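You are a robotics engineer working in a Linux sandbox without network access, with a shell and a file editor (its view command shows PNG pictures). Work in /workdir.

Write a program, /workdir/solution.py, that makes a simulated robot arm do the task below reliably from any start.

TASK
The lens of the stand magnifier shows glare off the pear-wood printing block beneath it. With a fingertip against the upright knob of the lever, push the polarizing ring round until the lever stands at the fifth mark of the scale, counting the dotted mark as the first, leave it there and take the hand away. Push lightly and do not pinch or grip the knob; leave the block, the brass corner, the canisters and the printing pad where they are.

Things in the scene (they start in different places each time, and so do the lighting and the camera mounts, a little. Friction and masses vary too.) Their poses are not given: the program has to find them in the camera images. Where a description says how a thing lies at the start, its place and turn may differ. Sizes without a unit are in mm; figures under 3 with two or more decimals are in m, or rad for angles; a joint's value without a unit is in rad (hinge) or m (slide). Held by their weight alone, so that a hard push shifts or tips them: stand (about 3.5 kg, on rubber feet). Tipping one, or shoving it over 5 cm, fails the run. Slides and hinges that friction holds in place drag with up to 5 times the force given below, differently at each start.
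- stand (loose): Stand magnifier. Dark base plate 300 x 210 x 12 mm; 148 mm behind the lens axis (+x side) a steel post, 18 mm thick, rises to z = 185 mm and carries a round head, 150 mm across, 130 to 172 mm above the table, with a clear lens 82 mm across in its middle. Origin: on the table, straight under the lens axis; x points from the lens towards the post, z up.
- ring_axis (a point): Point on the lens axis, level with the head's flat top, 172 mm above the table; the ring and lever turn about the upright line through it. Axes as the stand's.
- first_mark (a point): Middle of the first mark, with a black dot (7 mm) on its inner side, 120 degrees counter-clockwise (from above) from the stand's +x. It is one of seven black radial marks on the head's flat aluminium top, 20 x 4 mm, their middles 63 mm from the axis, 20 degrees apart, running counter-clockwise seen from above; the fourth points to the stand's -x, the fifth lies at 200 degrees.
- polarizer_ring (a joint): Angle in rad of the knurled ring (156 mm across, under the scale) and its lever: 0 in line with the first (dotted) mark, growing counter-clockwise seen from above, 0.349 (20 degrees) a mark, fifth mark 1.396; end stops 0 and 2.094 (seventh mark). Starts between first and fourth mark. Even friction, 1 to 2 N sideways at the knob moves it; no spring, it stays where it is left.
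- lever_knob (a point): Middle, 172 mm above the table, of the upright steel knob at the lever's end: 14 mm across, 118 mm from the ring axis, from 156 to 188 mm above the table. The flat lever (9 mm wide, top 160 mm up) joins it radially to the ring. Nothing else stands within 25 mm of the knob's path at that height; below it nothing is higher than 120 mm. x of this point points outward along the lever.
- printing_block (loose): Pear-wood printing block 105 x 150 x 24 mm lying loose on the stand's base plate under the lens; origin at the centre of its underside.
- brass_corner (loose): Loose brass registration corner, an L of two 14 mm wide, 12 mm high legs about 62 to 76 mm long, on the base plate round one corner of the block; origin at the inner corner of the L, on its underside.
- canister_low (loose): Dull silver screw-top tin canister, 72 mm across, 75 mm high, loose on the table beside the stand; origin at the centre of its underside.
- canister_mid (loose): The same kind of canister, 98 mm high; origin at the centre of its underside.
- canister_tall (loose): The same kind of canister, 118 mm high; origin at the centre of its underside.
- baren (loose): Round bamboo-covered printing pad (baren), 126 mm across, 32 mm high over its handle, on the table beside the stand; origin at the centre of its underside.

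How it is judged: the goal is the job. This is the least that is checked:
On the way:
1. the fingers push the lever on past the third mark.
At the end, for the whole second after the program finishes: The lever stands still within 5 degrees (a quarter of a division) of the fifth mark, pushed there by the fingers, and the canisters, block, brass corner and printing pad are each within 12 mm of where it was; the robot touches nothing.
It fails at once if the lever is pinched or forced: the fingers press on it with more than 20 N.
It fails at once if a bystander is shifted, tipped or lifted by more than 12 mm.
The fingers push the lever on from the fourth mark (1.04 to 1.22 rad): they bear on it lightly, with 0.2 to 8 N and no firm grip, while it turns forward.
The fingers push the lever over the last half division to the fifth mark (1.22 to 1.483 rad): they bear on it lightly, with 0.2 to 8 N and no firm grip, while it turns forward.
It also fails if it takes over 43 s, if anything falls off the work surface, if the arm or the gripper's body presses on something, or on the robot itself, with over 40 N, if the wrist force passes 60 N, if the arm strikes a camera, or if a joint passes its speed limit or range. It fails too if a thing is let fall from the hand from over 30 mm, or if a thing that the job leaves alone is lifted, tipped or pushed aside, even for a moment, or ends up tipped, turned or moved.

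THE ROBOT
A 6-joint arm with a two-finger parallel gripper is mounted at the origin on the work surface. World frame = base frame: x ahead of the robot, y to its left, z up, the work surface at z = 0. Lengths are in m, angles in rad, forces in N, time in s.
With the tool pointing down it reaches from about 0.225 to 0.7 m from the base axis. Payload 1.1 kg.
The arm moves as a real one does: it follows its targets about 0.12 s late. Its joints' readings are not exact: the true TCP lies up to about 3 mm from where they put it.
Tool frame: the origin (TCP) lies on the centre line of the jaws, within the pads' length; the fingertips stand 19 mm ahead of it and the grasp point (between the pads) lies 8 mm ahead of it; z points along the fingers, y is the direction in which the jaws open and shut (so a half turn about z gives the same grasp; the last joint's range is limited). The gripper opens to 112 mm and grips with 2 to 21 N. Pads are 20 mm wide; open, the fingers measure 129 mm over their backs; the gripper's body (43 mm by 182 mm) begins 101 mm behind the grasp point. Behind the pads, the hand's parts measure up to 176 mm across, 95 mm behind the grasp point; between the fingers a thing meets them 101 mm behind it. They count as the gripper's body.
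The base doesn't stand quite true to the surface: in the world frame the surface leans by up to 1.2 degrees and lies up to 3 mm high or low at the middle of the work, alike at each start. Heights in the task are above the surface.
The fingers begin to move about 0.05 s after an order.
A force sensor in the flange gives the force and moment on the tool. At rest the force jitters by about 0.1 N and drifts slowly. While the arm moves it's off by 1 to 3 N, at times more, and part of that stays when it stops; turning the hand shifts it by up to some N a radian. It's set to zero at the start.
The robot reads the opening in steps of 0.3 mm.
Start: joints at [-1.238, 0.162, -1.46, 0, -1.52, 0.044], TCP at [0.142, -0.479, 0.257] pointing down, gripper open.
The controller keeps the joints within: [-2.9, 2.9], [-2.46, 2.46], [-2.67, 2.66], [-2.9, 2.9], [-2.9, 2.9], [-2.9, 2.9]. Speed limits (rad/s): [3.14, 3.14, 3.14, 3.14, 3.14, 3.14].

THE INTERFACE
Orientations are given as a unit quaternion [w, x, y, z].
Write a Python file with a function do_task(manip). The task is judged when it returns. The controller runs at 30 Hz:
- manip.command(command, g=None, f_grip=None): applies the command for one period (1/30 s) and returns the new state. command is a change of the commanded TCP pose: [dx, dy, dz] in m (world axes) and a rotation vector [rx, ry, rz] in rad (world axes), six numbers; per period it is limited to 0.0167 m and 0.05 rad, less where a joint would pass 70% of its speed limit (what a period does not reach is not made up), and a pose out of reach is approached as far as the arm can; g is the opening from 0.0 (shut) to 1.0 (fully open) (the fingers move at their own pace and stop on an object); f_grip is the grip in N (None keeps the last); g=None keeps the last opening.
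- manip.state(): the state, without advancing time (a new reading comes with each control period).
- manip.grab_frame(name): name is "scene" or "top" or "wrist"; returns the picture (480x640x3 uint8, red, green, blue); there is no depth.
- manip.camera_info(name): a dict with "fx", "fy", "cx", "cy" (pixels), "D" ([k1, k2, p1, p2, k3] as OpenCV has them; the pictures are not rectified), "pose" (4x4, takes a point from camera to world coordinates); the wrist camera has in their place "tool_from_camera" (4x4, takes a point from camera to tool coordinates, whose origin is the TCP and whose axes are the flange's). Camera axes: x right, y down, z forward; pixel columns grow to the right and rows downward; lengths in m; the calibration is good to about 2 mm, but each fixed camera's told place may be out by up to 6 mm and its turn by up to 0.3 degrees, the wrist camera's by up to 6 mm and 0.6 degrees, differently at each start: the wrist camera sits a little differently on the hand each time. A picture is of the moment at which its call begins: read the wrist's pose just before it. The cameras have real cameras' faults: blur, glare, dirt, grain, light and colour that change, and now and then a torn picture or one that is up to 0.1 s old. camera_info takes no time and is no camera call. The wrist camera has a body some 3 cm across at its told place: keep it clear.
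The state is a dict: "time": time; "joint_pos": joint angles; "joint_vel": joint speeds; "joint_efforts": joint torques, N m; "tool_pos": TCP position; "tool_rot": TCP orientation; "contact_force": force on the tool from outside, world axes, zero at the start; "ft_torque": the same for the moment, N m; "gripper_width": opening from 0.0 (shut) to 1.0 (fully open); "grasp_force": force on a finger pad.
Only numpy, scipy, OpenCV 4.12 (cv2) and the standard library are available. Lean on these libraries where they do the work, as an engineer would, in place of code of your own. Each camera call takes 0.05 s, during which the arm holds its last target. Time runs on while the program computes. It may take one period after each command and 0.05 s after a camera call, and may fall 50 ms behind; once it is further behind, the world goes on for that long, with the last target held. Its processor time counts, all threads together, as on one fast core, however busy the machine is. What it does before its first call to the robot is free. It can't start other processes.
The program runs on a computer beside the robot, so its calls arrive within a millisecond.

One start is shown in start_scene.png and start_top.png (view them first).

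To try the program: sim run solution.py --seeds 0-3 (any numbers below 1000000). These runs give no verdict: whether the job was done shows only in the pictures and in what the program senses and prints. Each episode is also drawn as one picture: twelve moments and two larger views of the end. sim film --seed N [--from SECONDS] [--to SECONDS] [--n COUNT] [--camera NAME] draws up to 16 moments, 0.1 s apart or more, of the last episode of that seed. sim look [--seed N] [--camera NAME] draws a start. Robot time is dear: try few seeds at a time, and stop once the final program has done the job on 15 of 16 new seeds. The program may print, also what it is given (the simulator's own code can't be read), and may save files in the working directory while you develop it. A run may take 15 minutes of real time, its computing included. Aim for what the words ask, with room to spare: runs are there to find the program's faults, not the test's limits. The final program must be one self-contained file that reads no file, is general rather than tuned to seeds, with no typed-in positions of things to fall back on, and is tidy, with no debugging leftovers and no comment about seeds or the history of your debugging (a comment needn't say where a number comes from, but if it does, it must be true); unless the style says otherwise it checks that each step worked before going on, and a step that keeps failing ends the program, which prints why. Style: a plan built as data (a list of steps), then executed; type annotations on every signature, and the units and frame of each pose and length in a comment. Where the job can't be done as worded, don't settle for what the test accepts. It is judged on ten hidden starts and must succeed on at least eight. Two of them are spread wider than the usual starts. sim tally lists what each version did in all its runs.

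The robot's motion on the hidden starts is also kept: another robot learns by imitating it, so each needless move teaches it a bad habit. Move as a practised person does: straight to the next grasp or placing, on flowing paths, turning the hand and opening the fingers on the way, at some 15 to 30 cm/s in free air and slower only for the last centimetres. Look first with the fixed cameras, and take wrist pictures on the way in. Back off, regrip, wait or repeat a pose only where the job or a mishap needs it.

View /workdir/start_scene.png

View /workdir/start_top.png

```bash
cd /workdir; ls -la; sim --help; sim run --help; sim look --help; sim film --help; nproc; python3 -c "import cv2,scipy,numpy;print(cv2.__version__,scipy.__version__,numpy.__version__)"
```

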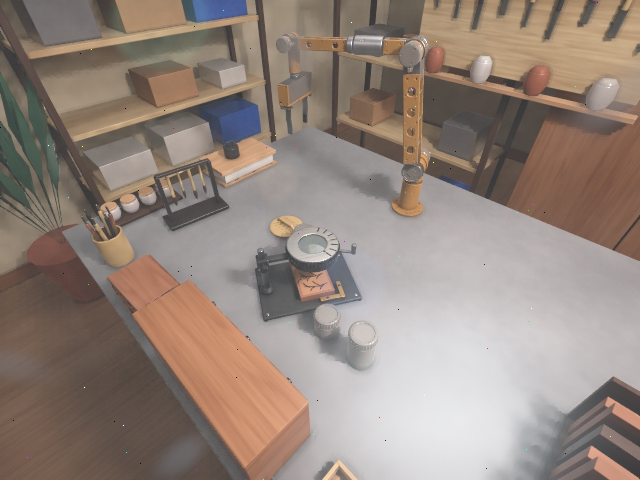

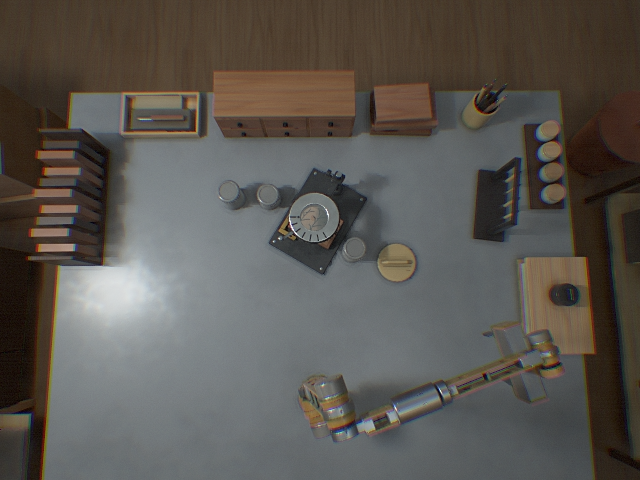

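```text
total 788
drwxr-xr-x  3 agent agent   4096 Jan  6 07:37 .
drwxr-xr-x 23 root  root    4096 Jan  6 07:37 ..
drwxr-xr-x  2 agent agent   4096 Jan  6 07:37 pics
-rw-r--r--  1 agent agent 376680 Jan  1  1970 start_scene.png
-rw-r--r--  1 agent agent 413697 Jan  1  1970 start_top.png
usage: sim [-h] {run,look,film,tally} ...

positional arguments:
  {run,look,film,tally}

options:
  -h, --help            show this help message and exit
usage: sim run [-h] [--seeds SEEDS] [--film] program

positional arguments:
  program

options:
  -h, --help     show this help message and exit
  --seeds SEEDS
  --film
usage: sim look [-h] [--seed SEED] [--camera CAMERA]

options:
  -h, --help       show this help message and exit
  --seed SEED
  --camera CAMERA
usage: sim film [-h] [--seed SEED] [--from START] [--to STOP] [--n N]
                [--camera CAMERA]

options:
  -h, --help       show this help message and exit
  --seed SEED
  --from START
  --to STOP
  --n N
  --camera CAMERA
4
4.12.0 1.16.1 2.3.5
```

```bash
cd /workdir; mkdir -p d; cat > probe.py <<'E'
import numpy as np, cv2, pickle, time, os
def do_task(m):
    s=m.state(); print(s)
    out={'s':s}
    for n in ('scene','top','wrist'):
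        out[n]=[m.grab_frame(n) for _ in range(3)]; out[n+'_i']=m.camera_info(n); print(n,out[n+'_i'])
    k=len(os.listdir('d'))
    pickle.dump(out,open(f'd/p{k}.pkl','wb'))
E
sim run probe.py --seeds 0; ls d pics; for s in 1 2 3; do sim look --seed $s; done; sim look --seed 1 --camera wrist
```

```text
seed 0: ran (1.75 s)
  peaks (forces smoothed over 0.04 s; joint_speed as a share of its limit): {'wrist_N': 0.22, 'joint_speed': 0.0}
  printed:
    {'time': 0.0, 'joint_pos': array([-1.23549622,  0.1614904 , -1.46648247,  0.00281628, -1.51968696,
            0.04061437]), 'joint_vel': array([-0.00565739, -0.00065445, -0.00109816, -0.00503415, -0.00173917,
            0.00033566]), 'joint_efforts': array([-2.65344301e-01, -1.18970074e+01,  7.71261760e+00, -4.49547322e-01,
           -1.22813552e-01,  2.47965109e-03]), 'tool_pos': array([ 0.14380589, -0.47680627,  0.25449003]), 'tool_rot': array([-0.00286899,  0.80320573, -0.59569235, -0.00171714]), 'contact_force': array([0., 0., 0.]), 'ft_torque': array([-4.10507518e-05, -5.77597192e-04,  3.49394548e-04]), 'grasp_force': 0.0, 'gripper_width': 0.9994444444444445}
    scene {'fx': 336.7111111111111, 'fy': 336.7111111111111, 'cx': 319.5, 'cy': 239.5, 'D': array([ 0.003 , -0.0001,  0.    ,  0.    ,  0.    ]), 'pose': array([[-0.71519398,  0.49173066, -0.49668756,  1.01138747],
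           [ 0.6988847 ,  0.51087278, -0.50056886,  0.52473792],
           [ 0.00759909, -0.70513117, -0.70903617,  0.85576273],
           [ 0.        ,  0.        ,  0.        ,  1.        ]])}
    top {'fx': 461.82, 'fy': 461.82, 'cx': 319.5, 'cy': 239.5, 'D': array([-0.,  0.,  0.,  0.,  0.]), 'pose': array([[-0.00720395, -0.98017949,  0.1979805 ,  0.22942147],
           [-0.99988368,  0.00972238,  0.01175147, -0.03033783],
           [-0.01344339, -0.19787282, -0.98013551,  1.50125549],
           [ 0.        ,  0.        ,  0.        ,  1.        ]])}
    wrist {'fx': 269.76, 'fy': 288.56, 'cx': 322.3, 'cy': 217.1, 'D': array([0., 0., 0., 0., 0.]), 'tool_from_camera': array([[-1.10829998e-03, -9.64222803e-01, -2.65090848e-01,
             7.72486855e-02],
           [ 9.99999139e-01, -1.25478628e-03,  3.83244152e-04,
             1.77758739e-02],
           [-7.02165109e-04, -2.65090195e-01,  9.64223364e-01,
            -1.53396536e-01],
           [ 0.00000000e+00,  0.00000000e+00,  0.00000000e+00,
             1.00000000e+00]])}
1 run
d:
p0.pkl

pics:
picture: /workdir/pics/look_1.png
picture: /workdir/pics/look_2.png
picture: /workdir/pics/look_3.png
picture: /workdir/pics/look_4.png
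```

View /workdir/pics/look_1.png

View /workdir/pics/look_2.png

View /workdir/pics/look_3.png

View /workdir/pics/look_4.png

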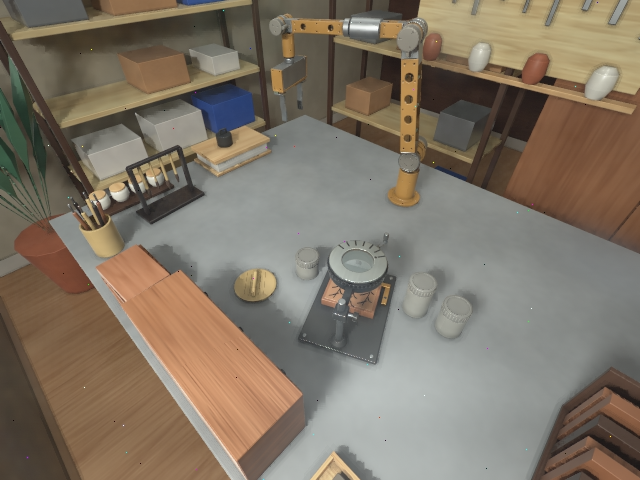

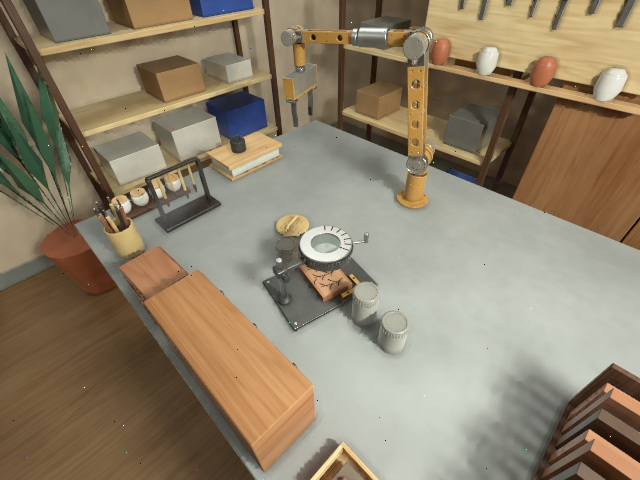

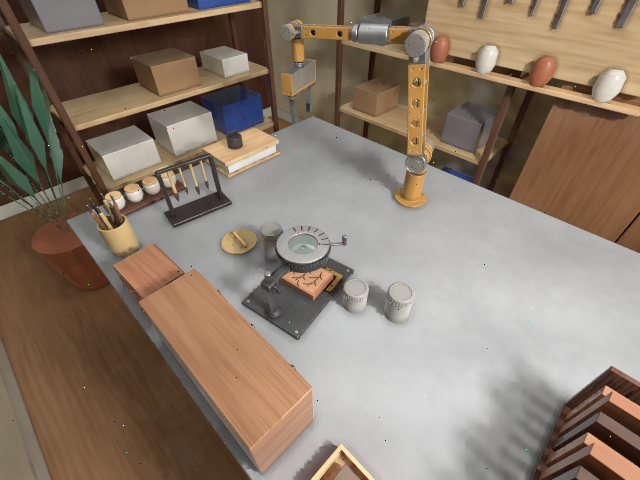

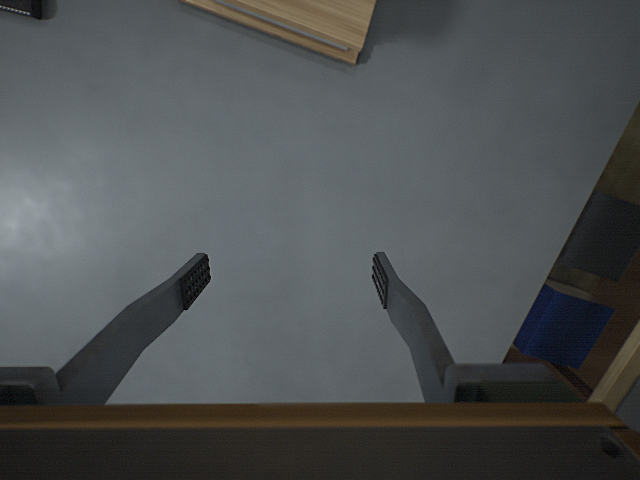

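```bash
cd /workdir; cat > probe.py <<'E'
import numpy as np, cv2, pickle, time, os
def do_task(m):
    out={'s':m.state()}
    for n in ('scene','top'):
        out[n]=[m.grab_frame(n) for _ in range(2)]; out[n+'_i']=m.camera_info(n)
    k=len(os.listdir('d'))
    pickle.dump(out,open(f'd/p{k}_{time.time_ns()%10**6}.pkl','wb'))
E
sim run probe.py --seeds 1-11 | tail -3; ls d
cat > rect.py <<'E'
import numpy as np, cv2, pickle, glob
def rect(img,ci,z,x0,x1,y0,y1,res):
    xs=np.arange(x0,x1,res); ys=np.arange(y0,y1,res)
    X,Y=np.meshgrid(xs,ys[::-1]); P=np.stack([X,Y,np.full_like(X,z)],-1)
    T=ci['pose']; C=(P-T[:3,3])@T[:3,:3]
    x=C[...,0]/C[...,2]; y=C[...,1]/C[...,2]; r=x*x+y*y; k=1+ci['D'][0]*r+ci['D'][1]*r*r
    return cv2.remap(img,(ci['fx']*x*k+ci['cx']).astype('f4'),(ci['fy']*y*k+ci['cy']).astype('f4'),cv2.INTER_CUBIC)
if __name__=='__main__':
  for n in ('top','scene'):
    t=[]
    for f in sorted(glob.glob('d/p*.pkl')):
        o=pickle.load(open(f,'rb')); t.append(rect(o[n][0],o[n+'_i'],.172,.25,.73,-.24,.24,.00125))
        print(n,o[n+'_i']['pose'][:3,3],o[n+'_i']['D'],o[n+'_i']['fx'])
    cv2.imwrite(f'r_{n}.png',np.vstack([np.hstack(t[i:i+4]) for i in (0,4,8)])[...,::-1])
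E
python3 rect.py
```

```text
seed 11: ran (1.5 s)
  peaks (forces smoothed over 0.04 s; joint_speed as a share of its limit): {'wrist_N': 0.22, 'joint_speed': 0.0}
11 run
p0.pkl
p10_471799.pkl
p11_358047.pkl
p1_864058.pkl
p2_824640.pkl
p3_397832.pkl
p4_923890.pkl
p5_858477.pkl
p6_396785.pkl
p7_814861.pkl
p8_188645.pkl
p9_649870.pkl
top [ 0.22942147 -0.03033783  1.50125549] [-0.  0.  0.  0.  0.] 461.82
top [ 0.24825828 -0.02993403  1.53288862] [-0.  0.  0.  0.  0.] 461.82
top [ 0.21841224 -0.02836013  1.53274227] [-0.  0.  0.  0.  0.] 461.82
top [ 0.22295416 -0.00319003  1.52792368] [-0.  0.  0.  0.  0.] 461.82
top [ 0.23597082 -0.02000098  1.52878505] [-0.  0.  0.  0.  0.] 461.82
top [ 0.21160601 -0.0200663   1.52220406] [-0.  0.  0.  0.  0.] 461.82
top [ 0.21261342 -0.03321654  1.52542   ] [-0.  0.  0.  0.  0.] 461.82
top [ 0.24881956 -0.03412991  1.51602003] [-0.  0.  0.  0.  0.] 461.82
top [ 0.22168863 -0.00809739  1.51358401] [-0.  0.  0.  0.  0.] 461.82
top [ 0.20863909 -0.02926303  1.5060414 ] [-0.  0.  0.  0.  0.] 461.82
top [ 0.24361528 -0.01154754  1.51867246] [-0.  0.  0.  0.  0.] 461.82
top [ 0.22190176 -0.02083017  1.52703779] [-0.  0.  0.  0.  0.] 461.82
scene [1.01138747 0.52473792 0.85576273] [ 0.003  -0.0001  0.      0.      0.    ] 336.7111111111111
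scene [1.01477754 0.52987078 0.83999822] [ 0.003  -0.0001  0.      0.      0.    ] 336.7111111111111
scene [1.00634332 0.54137018 0.84095734] [ 0.003  -0.0001  0.      0.      0.    ] 336.7111111111111
scene [1.03090268 0.5310961  0.84190765] [ 0.003  -0.0001  0.      0.      0.    ] 336.7111111111111
scene [1.03010944 0.51563876 0.84294957] [ 0.003  -0.0001  0.      0.      0.    ] 336.7111111111111
scene [1.01474815 0.50387597 0.81713055] [ 0.003  -0.0001  0.      0.      0.    ] 336.7111111111111
scene [1.02768369 0.54072448 0.84291366] [ 0.003  -0.0001  0.      0.      0.    ] 336.7111111111111
scene [1.01316027 0.51904666 0.84824682] [ 0.003  -0.0001  0.      0.      0.    ] 336.7111111111111
scene [1.01792783 0.51273609 0.84155777] [ 0.003  -0.0001  0.      0.      0.    ] 336.7111111111111
scene [1.00621392 0.50811848 0.81640432] [ 0.003  -0.0001  0.      0.      0.    ] 336.7111111111111
scene [1.04527034 0.52451556 0.81689055] [ 0.003  -0.0001  0.      0.      0.    ] 336.7111111111111
scene [1.0193333  0.53215555 0.82869766] [ 0.003  -0.0001  0.      0.      0.    ] 336.7111111111111
```

View /workdir/r_top.png

View /workdir/r_scene.png

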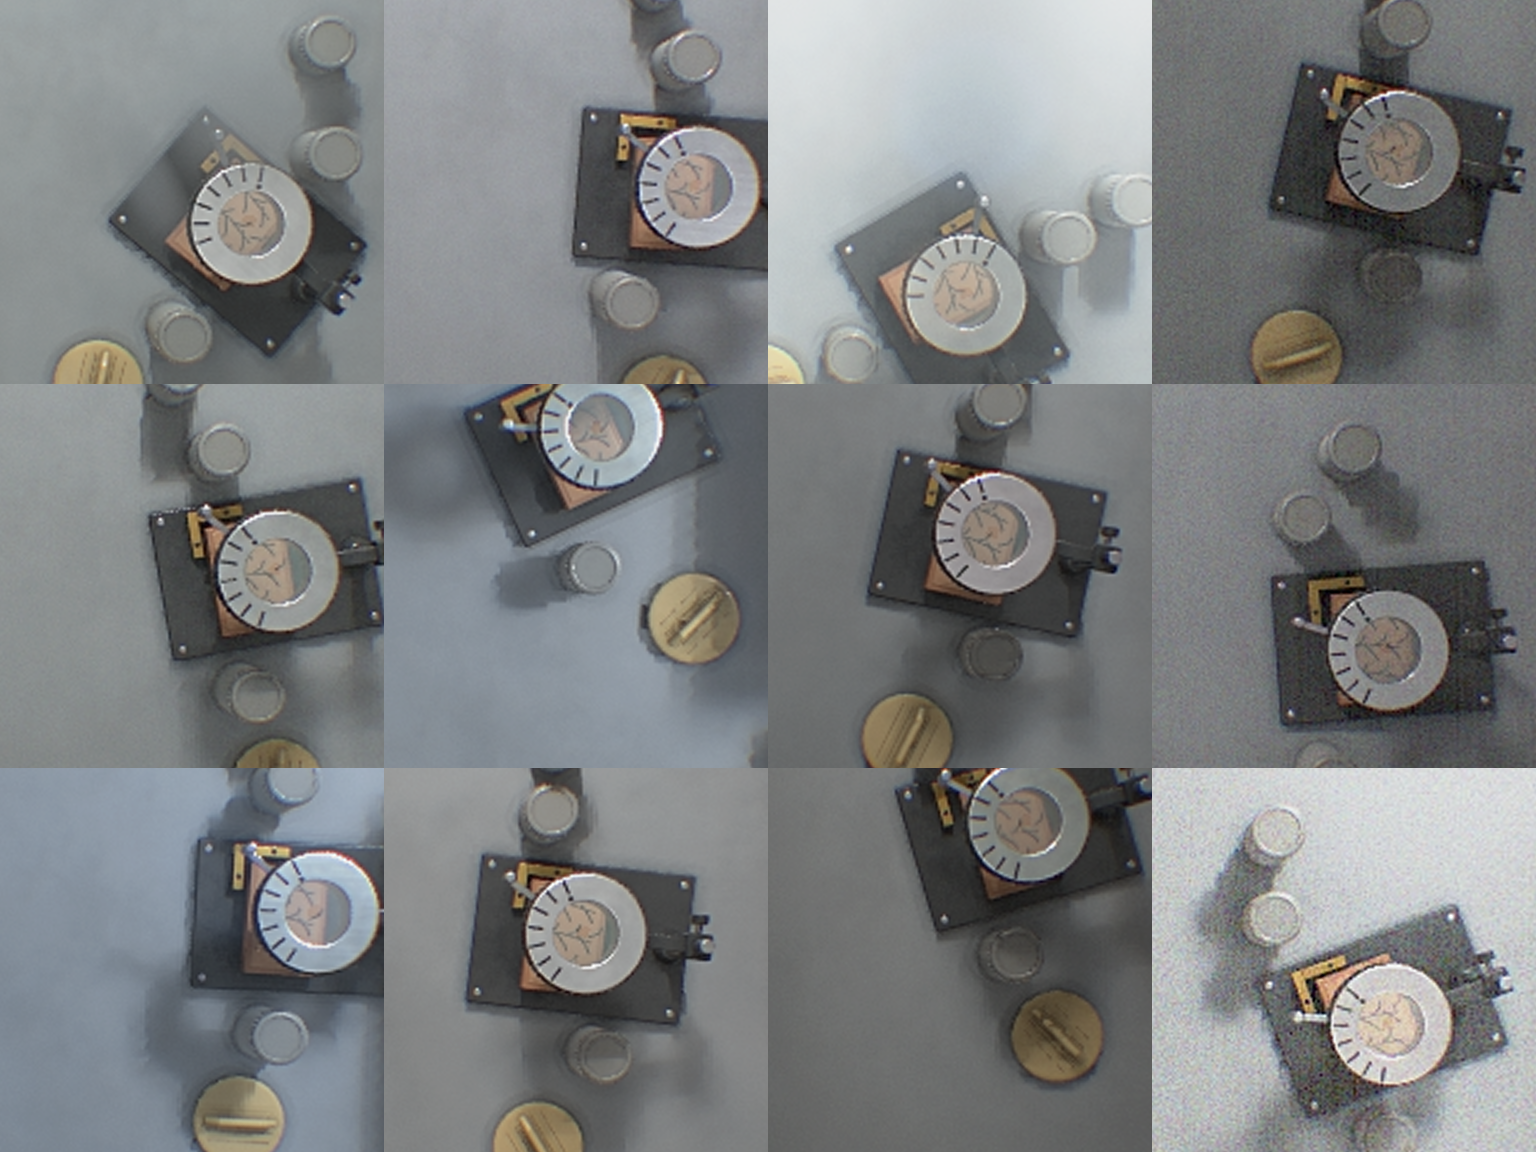

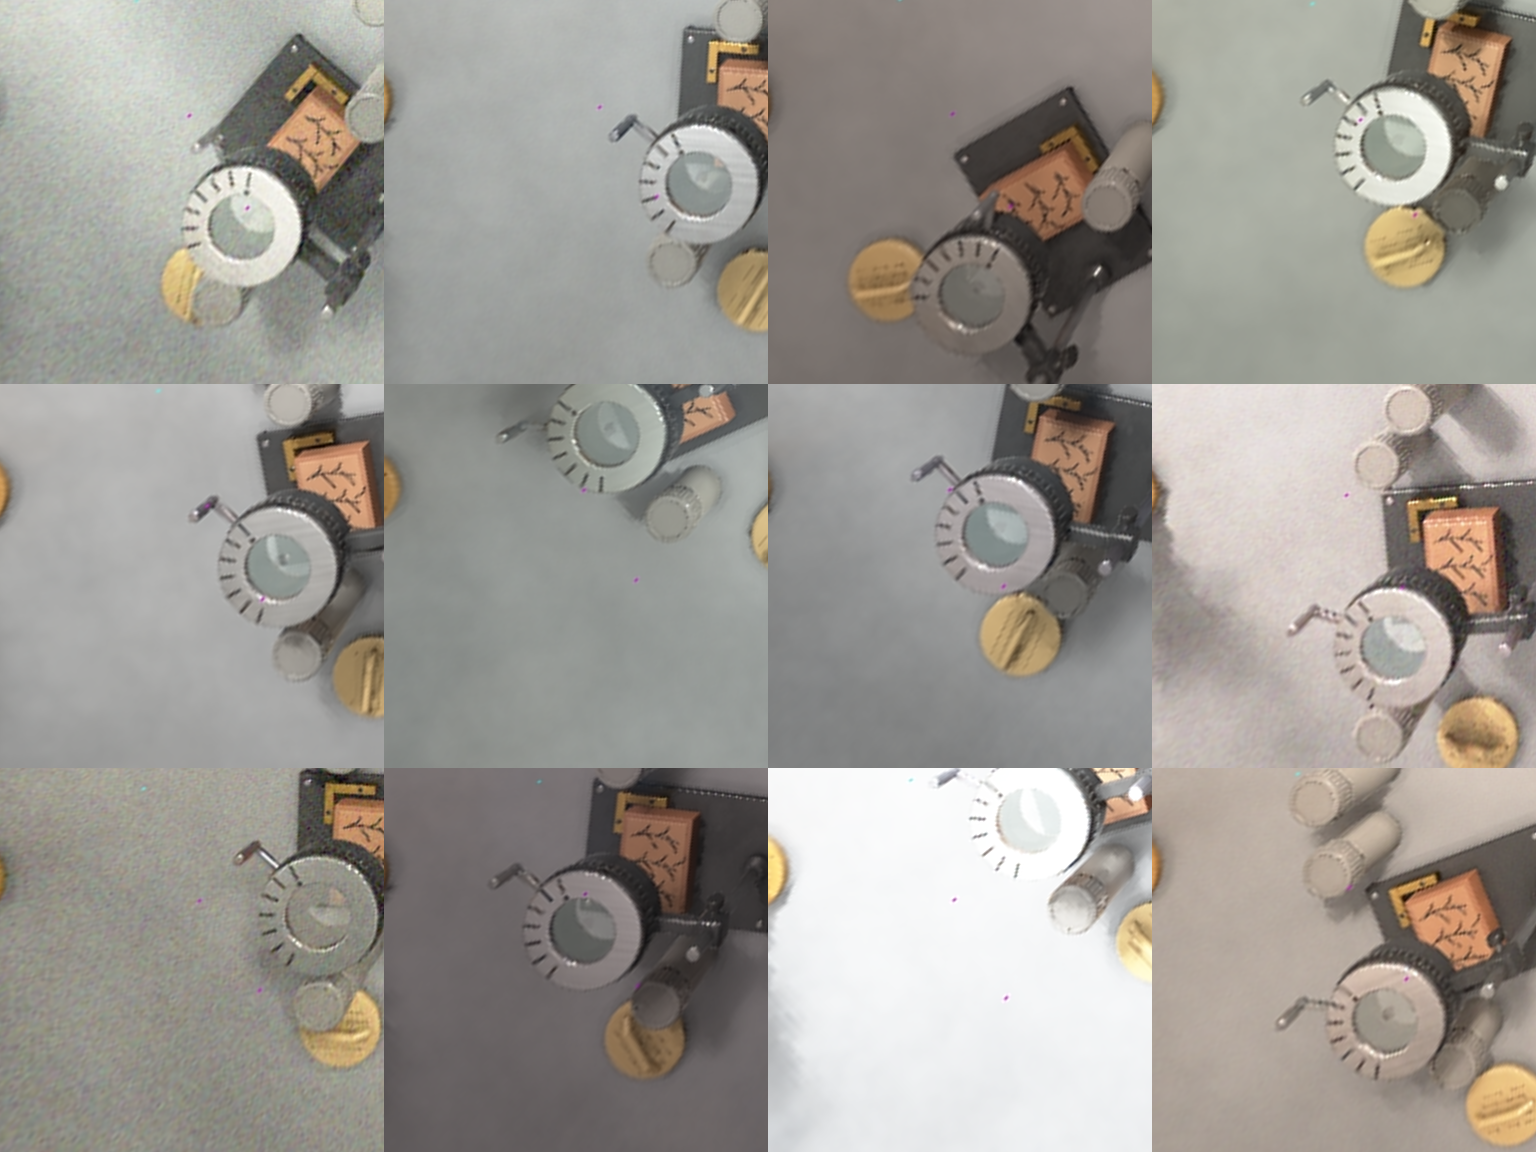

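```bash
cd /workdir; cat > vis.py <<'E'
from __future__ import annotations
from dataclasses import dataclass, replace
import cv2, numpy as np
from scipy import ndimage
from scipy.spatial.transform import Rotation
cv2.setNumThreads(1)
HEAD_Z=0.172; HEAD_R=0.075; LENS_R=0.041; MARK_R=0.063; PITCH=np.radians(20); KNOB_R=0.118
@dataclass
class View:
    grey: np.ndarray; info: dict; pose: np.ndarray
    def project(self,p):
        c=(p-self.pose[:3,3])@self.pose[:3,:3]
        xy=c[...,:2]/c[...,2:]
        r2=(xy**2).sum(-1,keepdims=True); k1,k2=self.info['D'][:2]
        return xy*(1+k1*r2+k2*r2*r2)*(self.info['fx'],self.info['fy'])+(self.info['cx'],self.info['cy'])
    def sample(self,p):
        uv=self.project(p).astype('f4')
        return cv2.remap(self.grey,uv.reshape(-1,uv.shape[-2],2),None,cv2.INTER_LINEAR,borderMode=cv2.BORDER_REPLICATE).reshape(p.shape[:-1])
def mk(img,info,pose):
    return View(np.log(cv2.cvtColor(img,cv2.COLOR_RGB2GRAY).astype('f4')+20),info,pose)
def polar(r,a,z=0.):
    r,a,z=np.broadcast_arrays(r,a,z); return np.stack([r*np.cos(a),r*np.sin(a),z],-1)
def head_candidates(v,n=4):
    res=.004
    xs=np.arange(.15,.95,res); ys=np.arange(-.55,.55,res)
    X,Y=np.meshgrid(xs,ys,indexing='ij')
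    im=v.sample(np.stack([X,Y,np.full_like(X,HEAD_Z)],-1))
    h=22; r=np.hypot(*np.mgrid[-h:h+1,-h:h+1])*res
    t=((r>LENS_R)&(r<HEAD_R)).astype('f4'); t[r<=LENS_R]=.5; t[r>.088]=t[r<=.088].mean()
    s=cv2.matchTemplate(im,t,cv2.TM_CCOEFF_NORMED)
    pk=np.argwhere(s==cv2.dilate(s,np.ones((11,11)))); pk=pk[np.argsort(-s[tuple(pk.T)])[:n]]
    return [(np.array([xs[i+h],ys[j+h],HEAD_Z]),s[i,j]) for i,j in pk]
def comb(v,c):
    a=np.radians(np.arange(0,360,2.))
    off=np.stack(np.meshgrid([-.003,0,.003],[-.003,0,.003],[0]),-1).reshape(-1,3)
    p=v.sample(c+off[:,None,None]+polar(np.linspace(.056,.070,4)[:,None],a)).mean(1)
    d=np.minimum(np.roll(p,4,1),np.roll(p,-4,1))-p
    m=np.sort([np.roll(d,-10*k,1) for k in range(7)],0)
    s=m[:5].mean(0)
    i,j=np.unravel_index(s.argmax(),s.shape)
    return c+off[i],a[j],s[i,j]
E
cat > t1.py <<'E'
from vis import *
import pickle,glob,time
for f in sorted(glob.glob('d/p*.pkl')):
    o=pickle.load(open(f,'rb'))
    for n in('top','scene'):
        t=time.time()
        v=mk(o[n][0],o[n+'_i'],o[n+'_i']['pose'])
        r=[(comb(v,c),s) for c,s in head_candidates(v)]
        print(f[2:6],n[:3],' | '.join(f'{c[0]:.3f} {c[1]:.3f} {np.degrees(a):.0f} m{m:.2f} n{s:.2f}' for (c,a,m),s in r),f'{time.time()-t:.3f}')
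E
python3 t1.py
```

```text
p0.p top 0.563 -0.042 78 m0.45 n0.57 | 0.363 -0.221 66 m-0.01 n0.23 | 0.723 -0.186 80 m-0.00 n0.23 | 0.719 0.021 286 m-0.01 n0.22 0.016
p0.p sce 0.551 -0.045 82 m0.32 n0.50 | 0.861 -0.387 210 m-0.01 n0.28 | 0.671 0.253 14 m-0.00 n0.22 | 0.819 -0.047 314 m-0.00 n0.22 0.008
p10_ top 0.645 0.003 114 m0.47 n0.64 | 0.486 0.217 146 m0.00 n0.24 | 0.719 0.155 96 m-0.00 n0.24 | 0.563 -0.401 230 m0.00 n0.23 0.008
p10_ sce 0.642 0.007 116 m0.37 n0.51 | 0.417 -0.314 10 m0.00 n0.27 | 0.809 0.329 152 m-0.00 n0.25 | 0.857 -0.389 74 m-0.01 n0.23 0.007
p11_ top 0.498 -0.130 60 m0.30 n0.60 | 0.701 -0.217 172 m-0.00 n0.23 | 0.710 0.447 114 m-0.00 n0.23 | 0.713 0.378 192 m-0.00 n0.22 0.007
p11_ sce 0.503 -0.133 60 m0.26 n0.41 | 0.710 -0.185 274 m-0.00 n0.24 | 0.738 0.085 44 m-0.01 n0.23 | 0.414 -0.322 26 m-0.00 n0.23 0.007
p1_8 top 0.558 0.047 106 m0.47 n0.56 | 0.737 -0.062 74 m0.01 n0.27 | 0.665 0.251 274 m0.01 n0.24 | 0.666 0.179 304 m0.00 n0.22 0.008
p1_8 sce 0.550 0.054 108 m0.38 n0.56 | 0.846 0.081 266 m-0.00 n0.25 | 0.453 -0.459 186 m-0.01 n0.24 | 0.813 -0.237 62 m-0.00 n0.23 0.007
p2_8 top 0.598 0.003 128 m0.50 n0.62 | 0.562 0.177 352 m-0.00 n0.26 | 0.705 -0.149 274 m-0.00 n0.22 | 0.653 -0.393 344 m-0.00 n0.21 0.007
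p2_8 sce 0.595 0.010 132 m0.32 n0.41 | 0.806 -0.029 262 m-0.01 n0.29 | 0.551 -0.327 92 m-0.00 n0.25 | 0.727 0.458 358 m-0.00 n0.22 0.007
p3_3 top 0.519 0.186 146 m0.45 n0.65 | 0.347 0.289 254 m-0.01 n0.25 | 0.499 -0.098 144 m-0.00 n0.24 | 0.542 -0.158 196 m0.00 n0.24 0.007
p3_3 sce 0.527 0.175 144 m0.34 n0.52 | 0.695 0.109 162 m0.00 n0.32 | 0.701 -0.230 206 m-0.00 n0.26 | 0.693 0.453 122 m-0.00 n0.23 0.008
p4_9 top 0.534 0.051 108 m0.55 n0.63 | 0.714 -0.049 170 m-0.01 n0.30 | 0.654 0.242 132 m-0.00 n0.27 | 0.647 0.185 274 m-0.00 n0.24 0.007
p4_9 sce 0.531 0.050 110 m0.31 n0.41 | 0.494 -0.051 232 m-0.00 n0.28 | 0.333 0.281 206 m0.00 n0.24 | 0.774 0.285 250 m-0.01 n0.24 0.007
p5_8 top 0.546 -0.094 124 m0.65 n0.64 | 0.389 -0.329 348 m0.00 n0.22 | 0.738 -0.145 234 m-0.01 n0.22 | 0.741 -0.001 102 m0.00 n0.20 0.007
p5_8 sce 0.550 -0.093 124 m0.29 n0.40 | 0.639 -0.459 158 m-0.01 n0.30 | 0.639 -0.230 158 m-0.00 n0.30 | 0.467 0.039 10 m0.00 n0.26 0.007
p6_3 top 0.647 0.055 114 m0.41 n0.62 | 0.659 0.221 304 m-0.01 n0.25 | 0.638 -0.181 112 m0.03 n0.24 | 0.517 -0.341 222 m-0.00 n0.22 0.007
p6_3 sce 0.646 0.054 118 m0.39 n0.40 | 0.755 -0.061 198 m0.00 n0.27 | 0.539 -0.425 68 m0.00 n0.24 | 0.654 -0.105 162 m0.00 n0.24 0.007
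p7_8 top 0.502 0.031 112 m0.60 n0.63 | 0.567 0.230 248 m-0.00 n0.24 | 0.581 0.185 316 m-0.00 n0.24 | 0.750 -0.459 20 m-0.00 n0.23 0.007
p7_8 sce 0.495 0.034 114 m0.34 n0.48 | 0.654 -0.453 158 m-0.00 n0.27 | 0.437 0.178 96 m-0.00 n0.26 | 0.454 -0.315 160 m0.00 n0.25 0.007
p8_1 top 0.577 0.171 134 m0.40 n0.63 | 0.595 0.349 284 m-0.00 n0.29 | 0.722 0.033 306 m-0.01 n0.23 | 0.383 0.349 186 m-0.00 n0.22 0.007
p8_1 sce 0.575 0.171 136 m0.26 n0.37 | 0.729 0.422 0 m0.00 n0.27 | 0.409 -0.315 246 m-0.00 n0.27 | 0.858 -0.387 40 m-0.01 n0.26 0.007
p9_6 top 0.550 -0.085 138 m0.45 n0.57 | 0.677 -0.194 66 m0.00 n0.29 | 0.342 -0.142 330 m-0.00 n0.24 | 0.478 0.083 352 m0.00 n0.23 0.007
p9_6 sce 0.539 -0.078 142 m0.29 n0.45 | 0.366 0.134 256 m-0.00 n0.27 | 0.390 -0.307 142 m-0.00 n0.24 | 0.783 -0.066 238 m-0.00 n0.24 0.007
```

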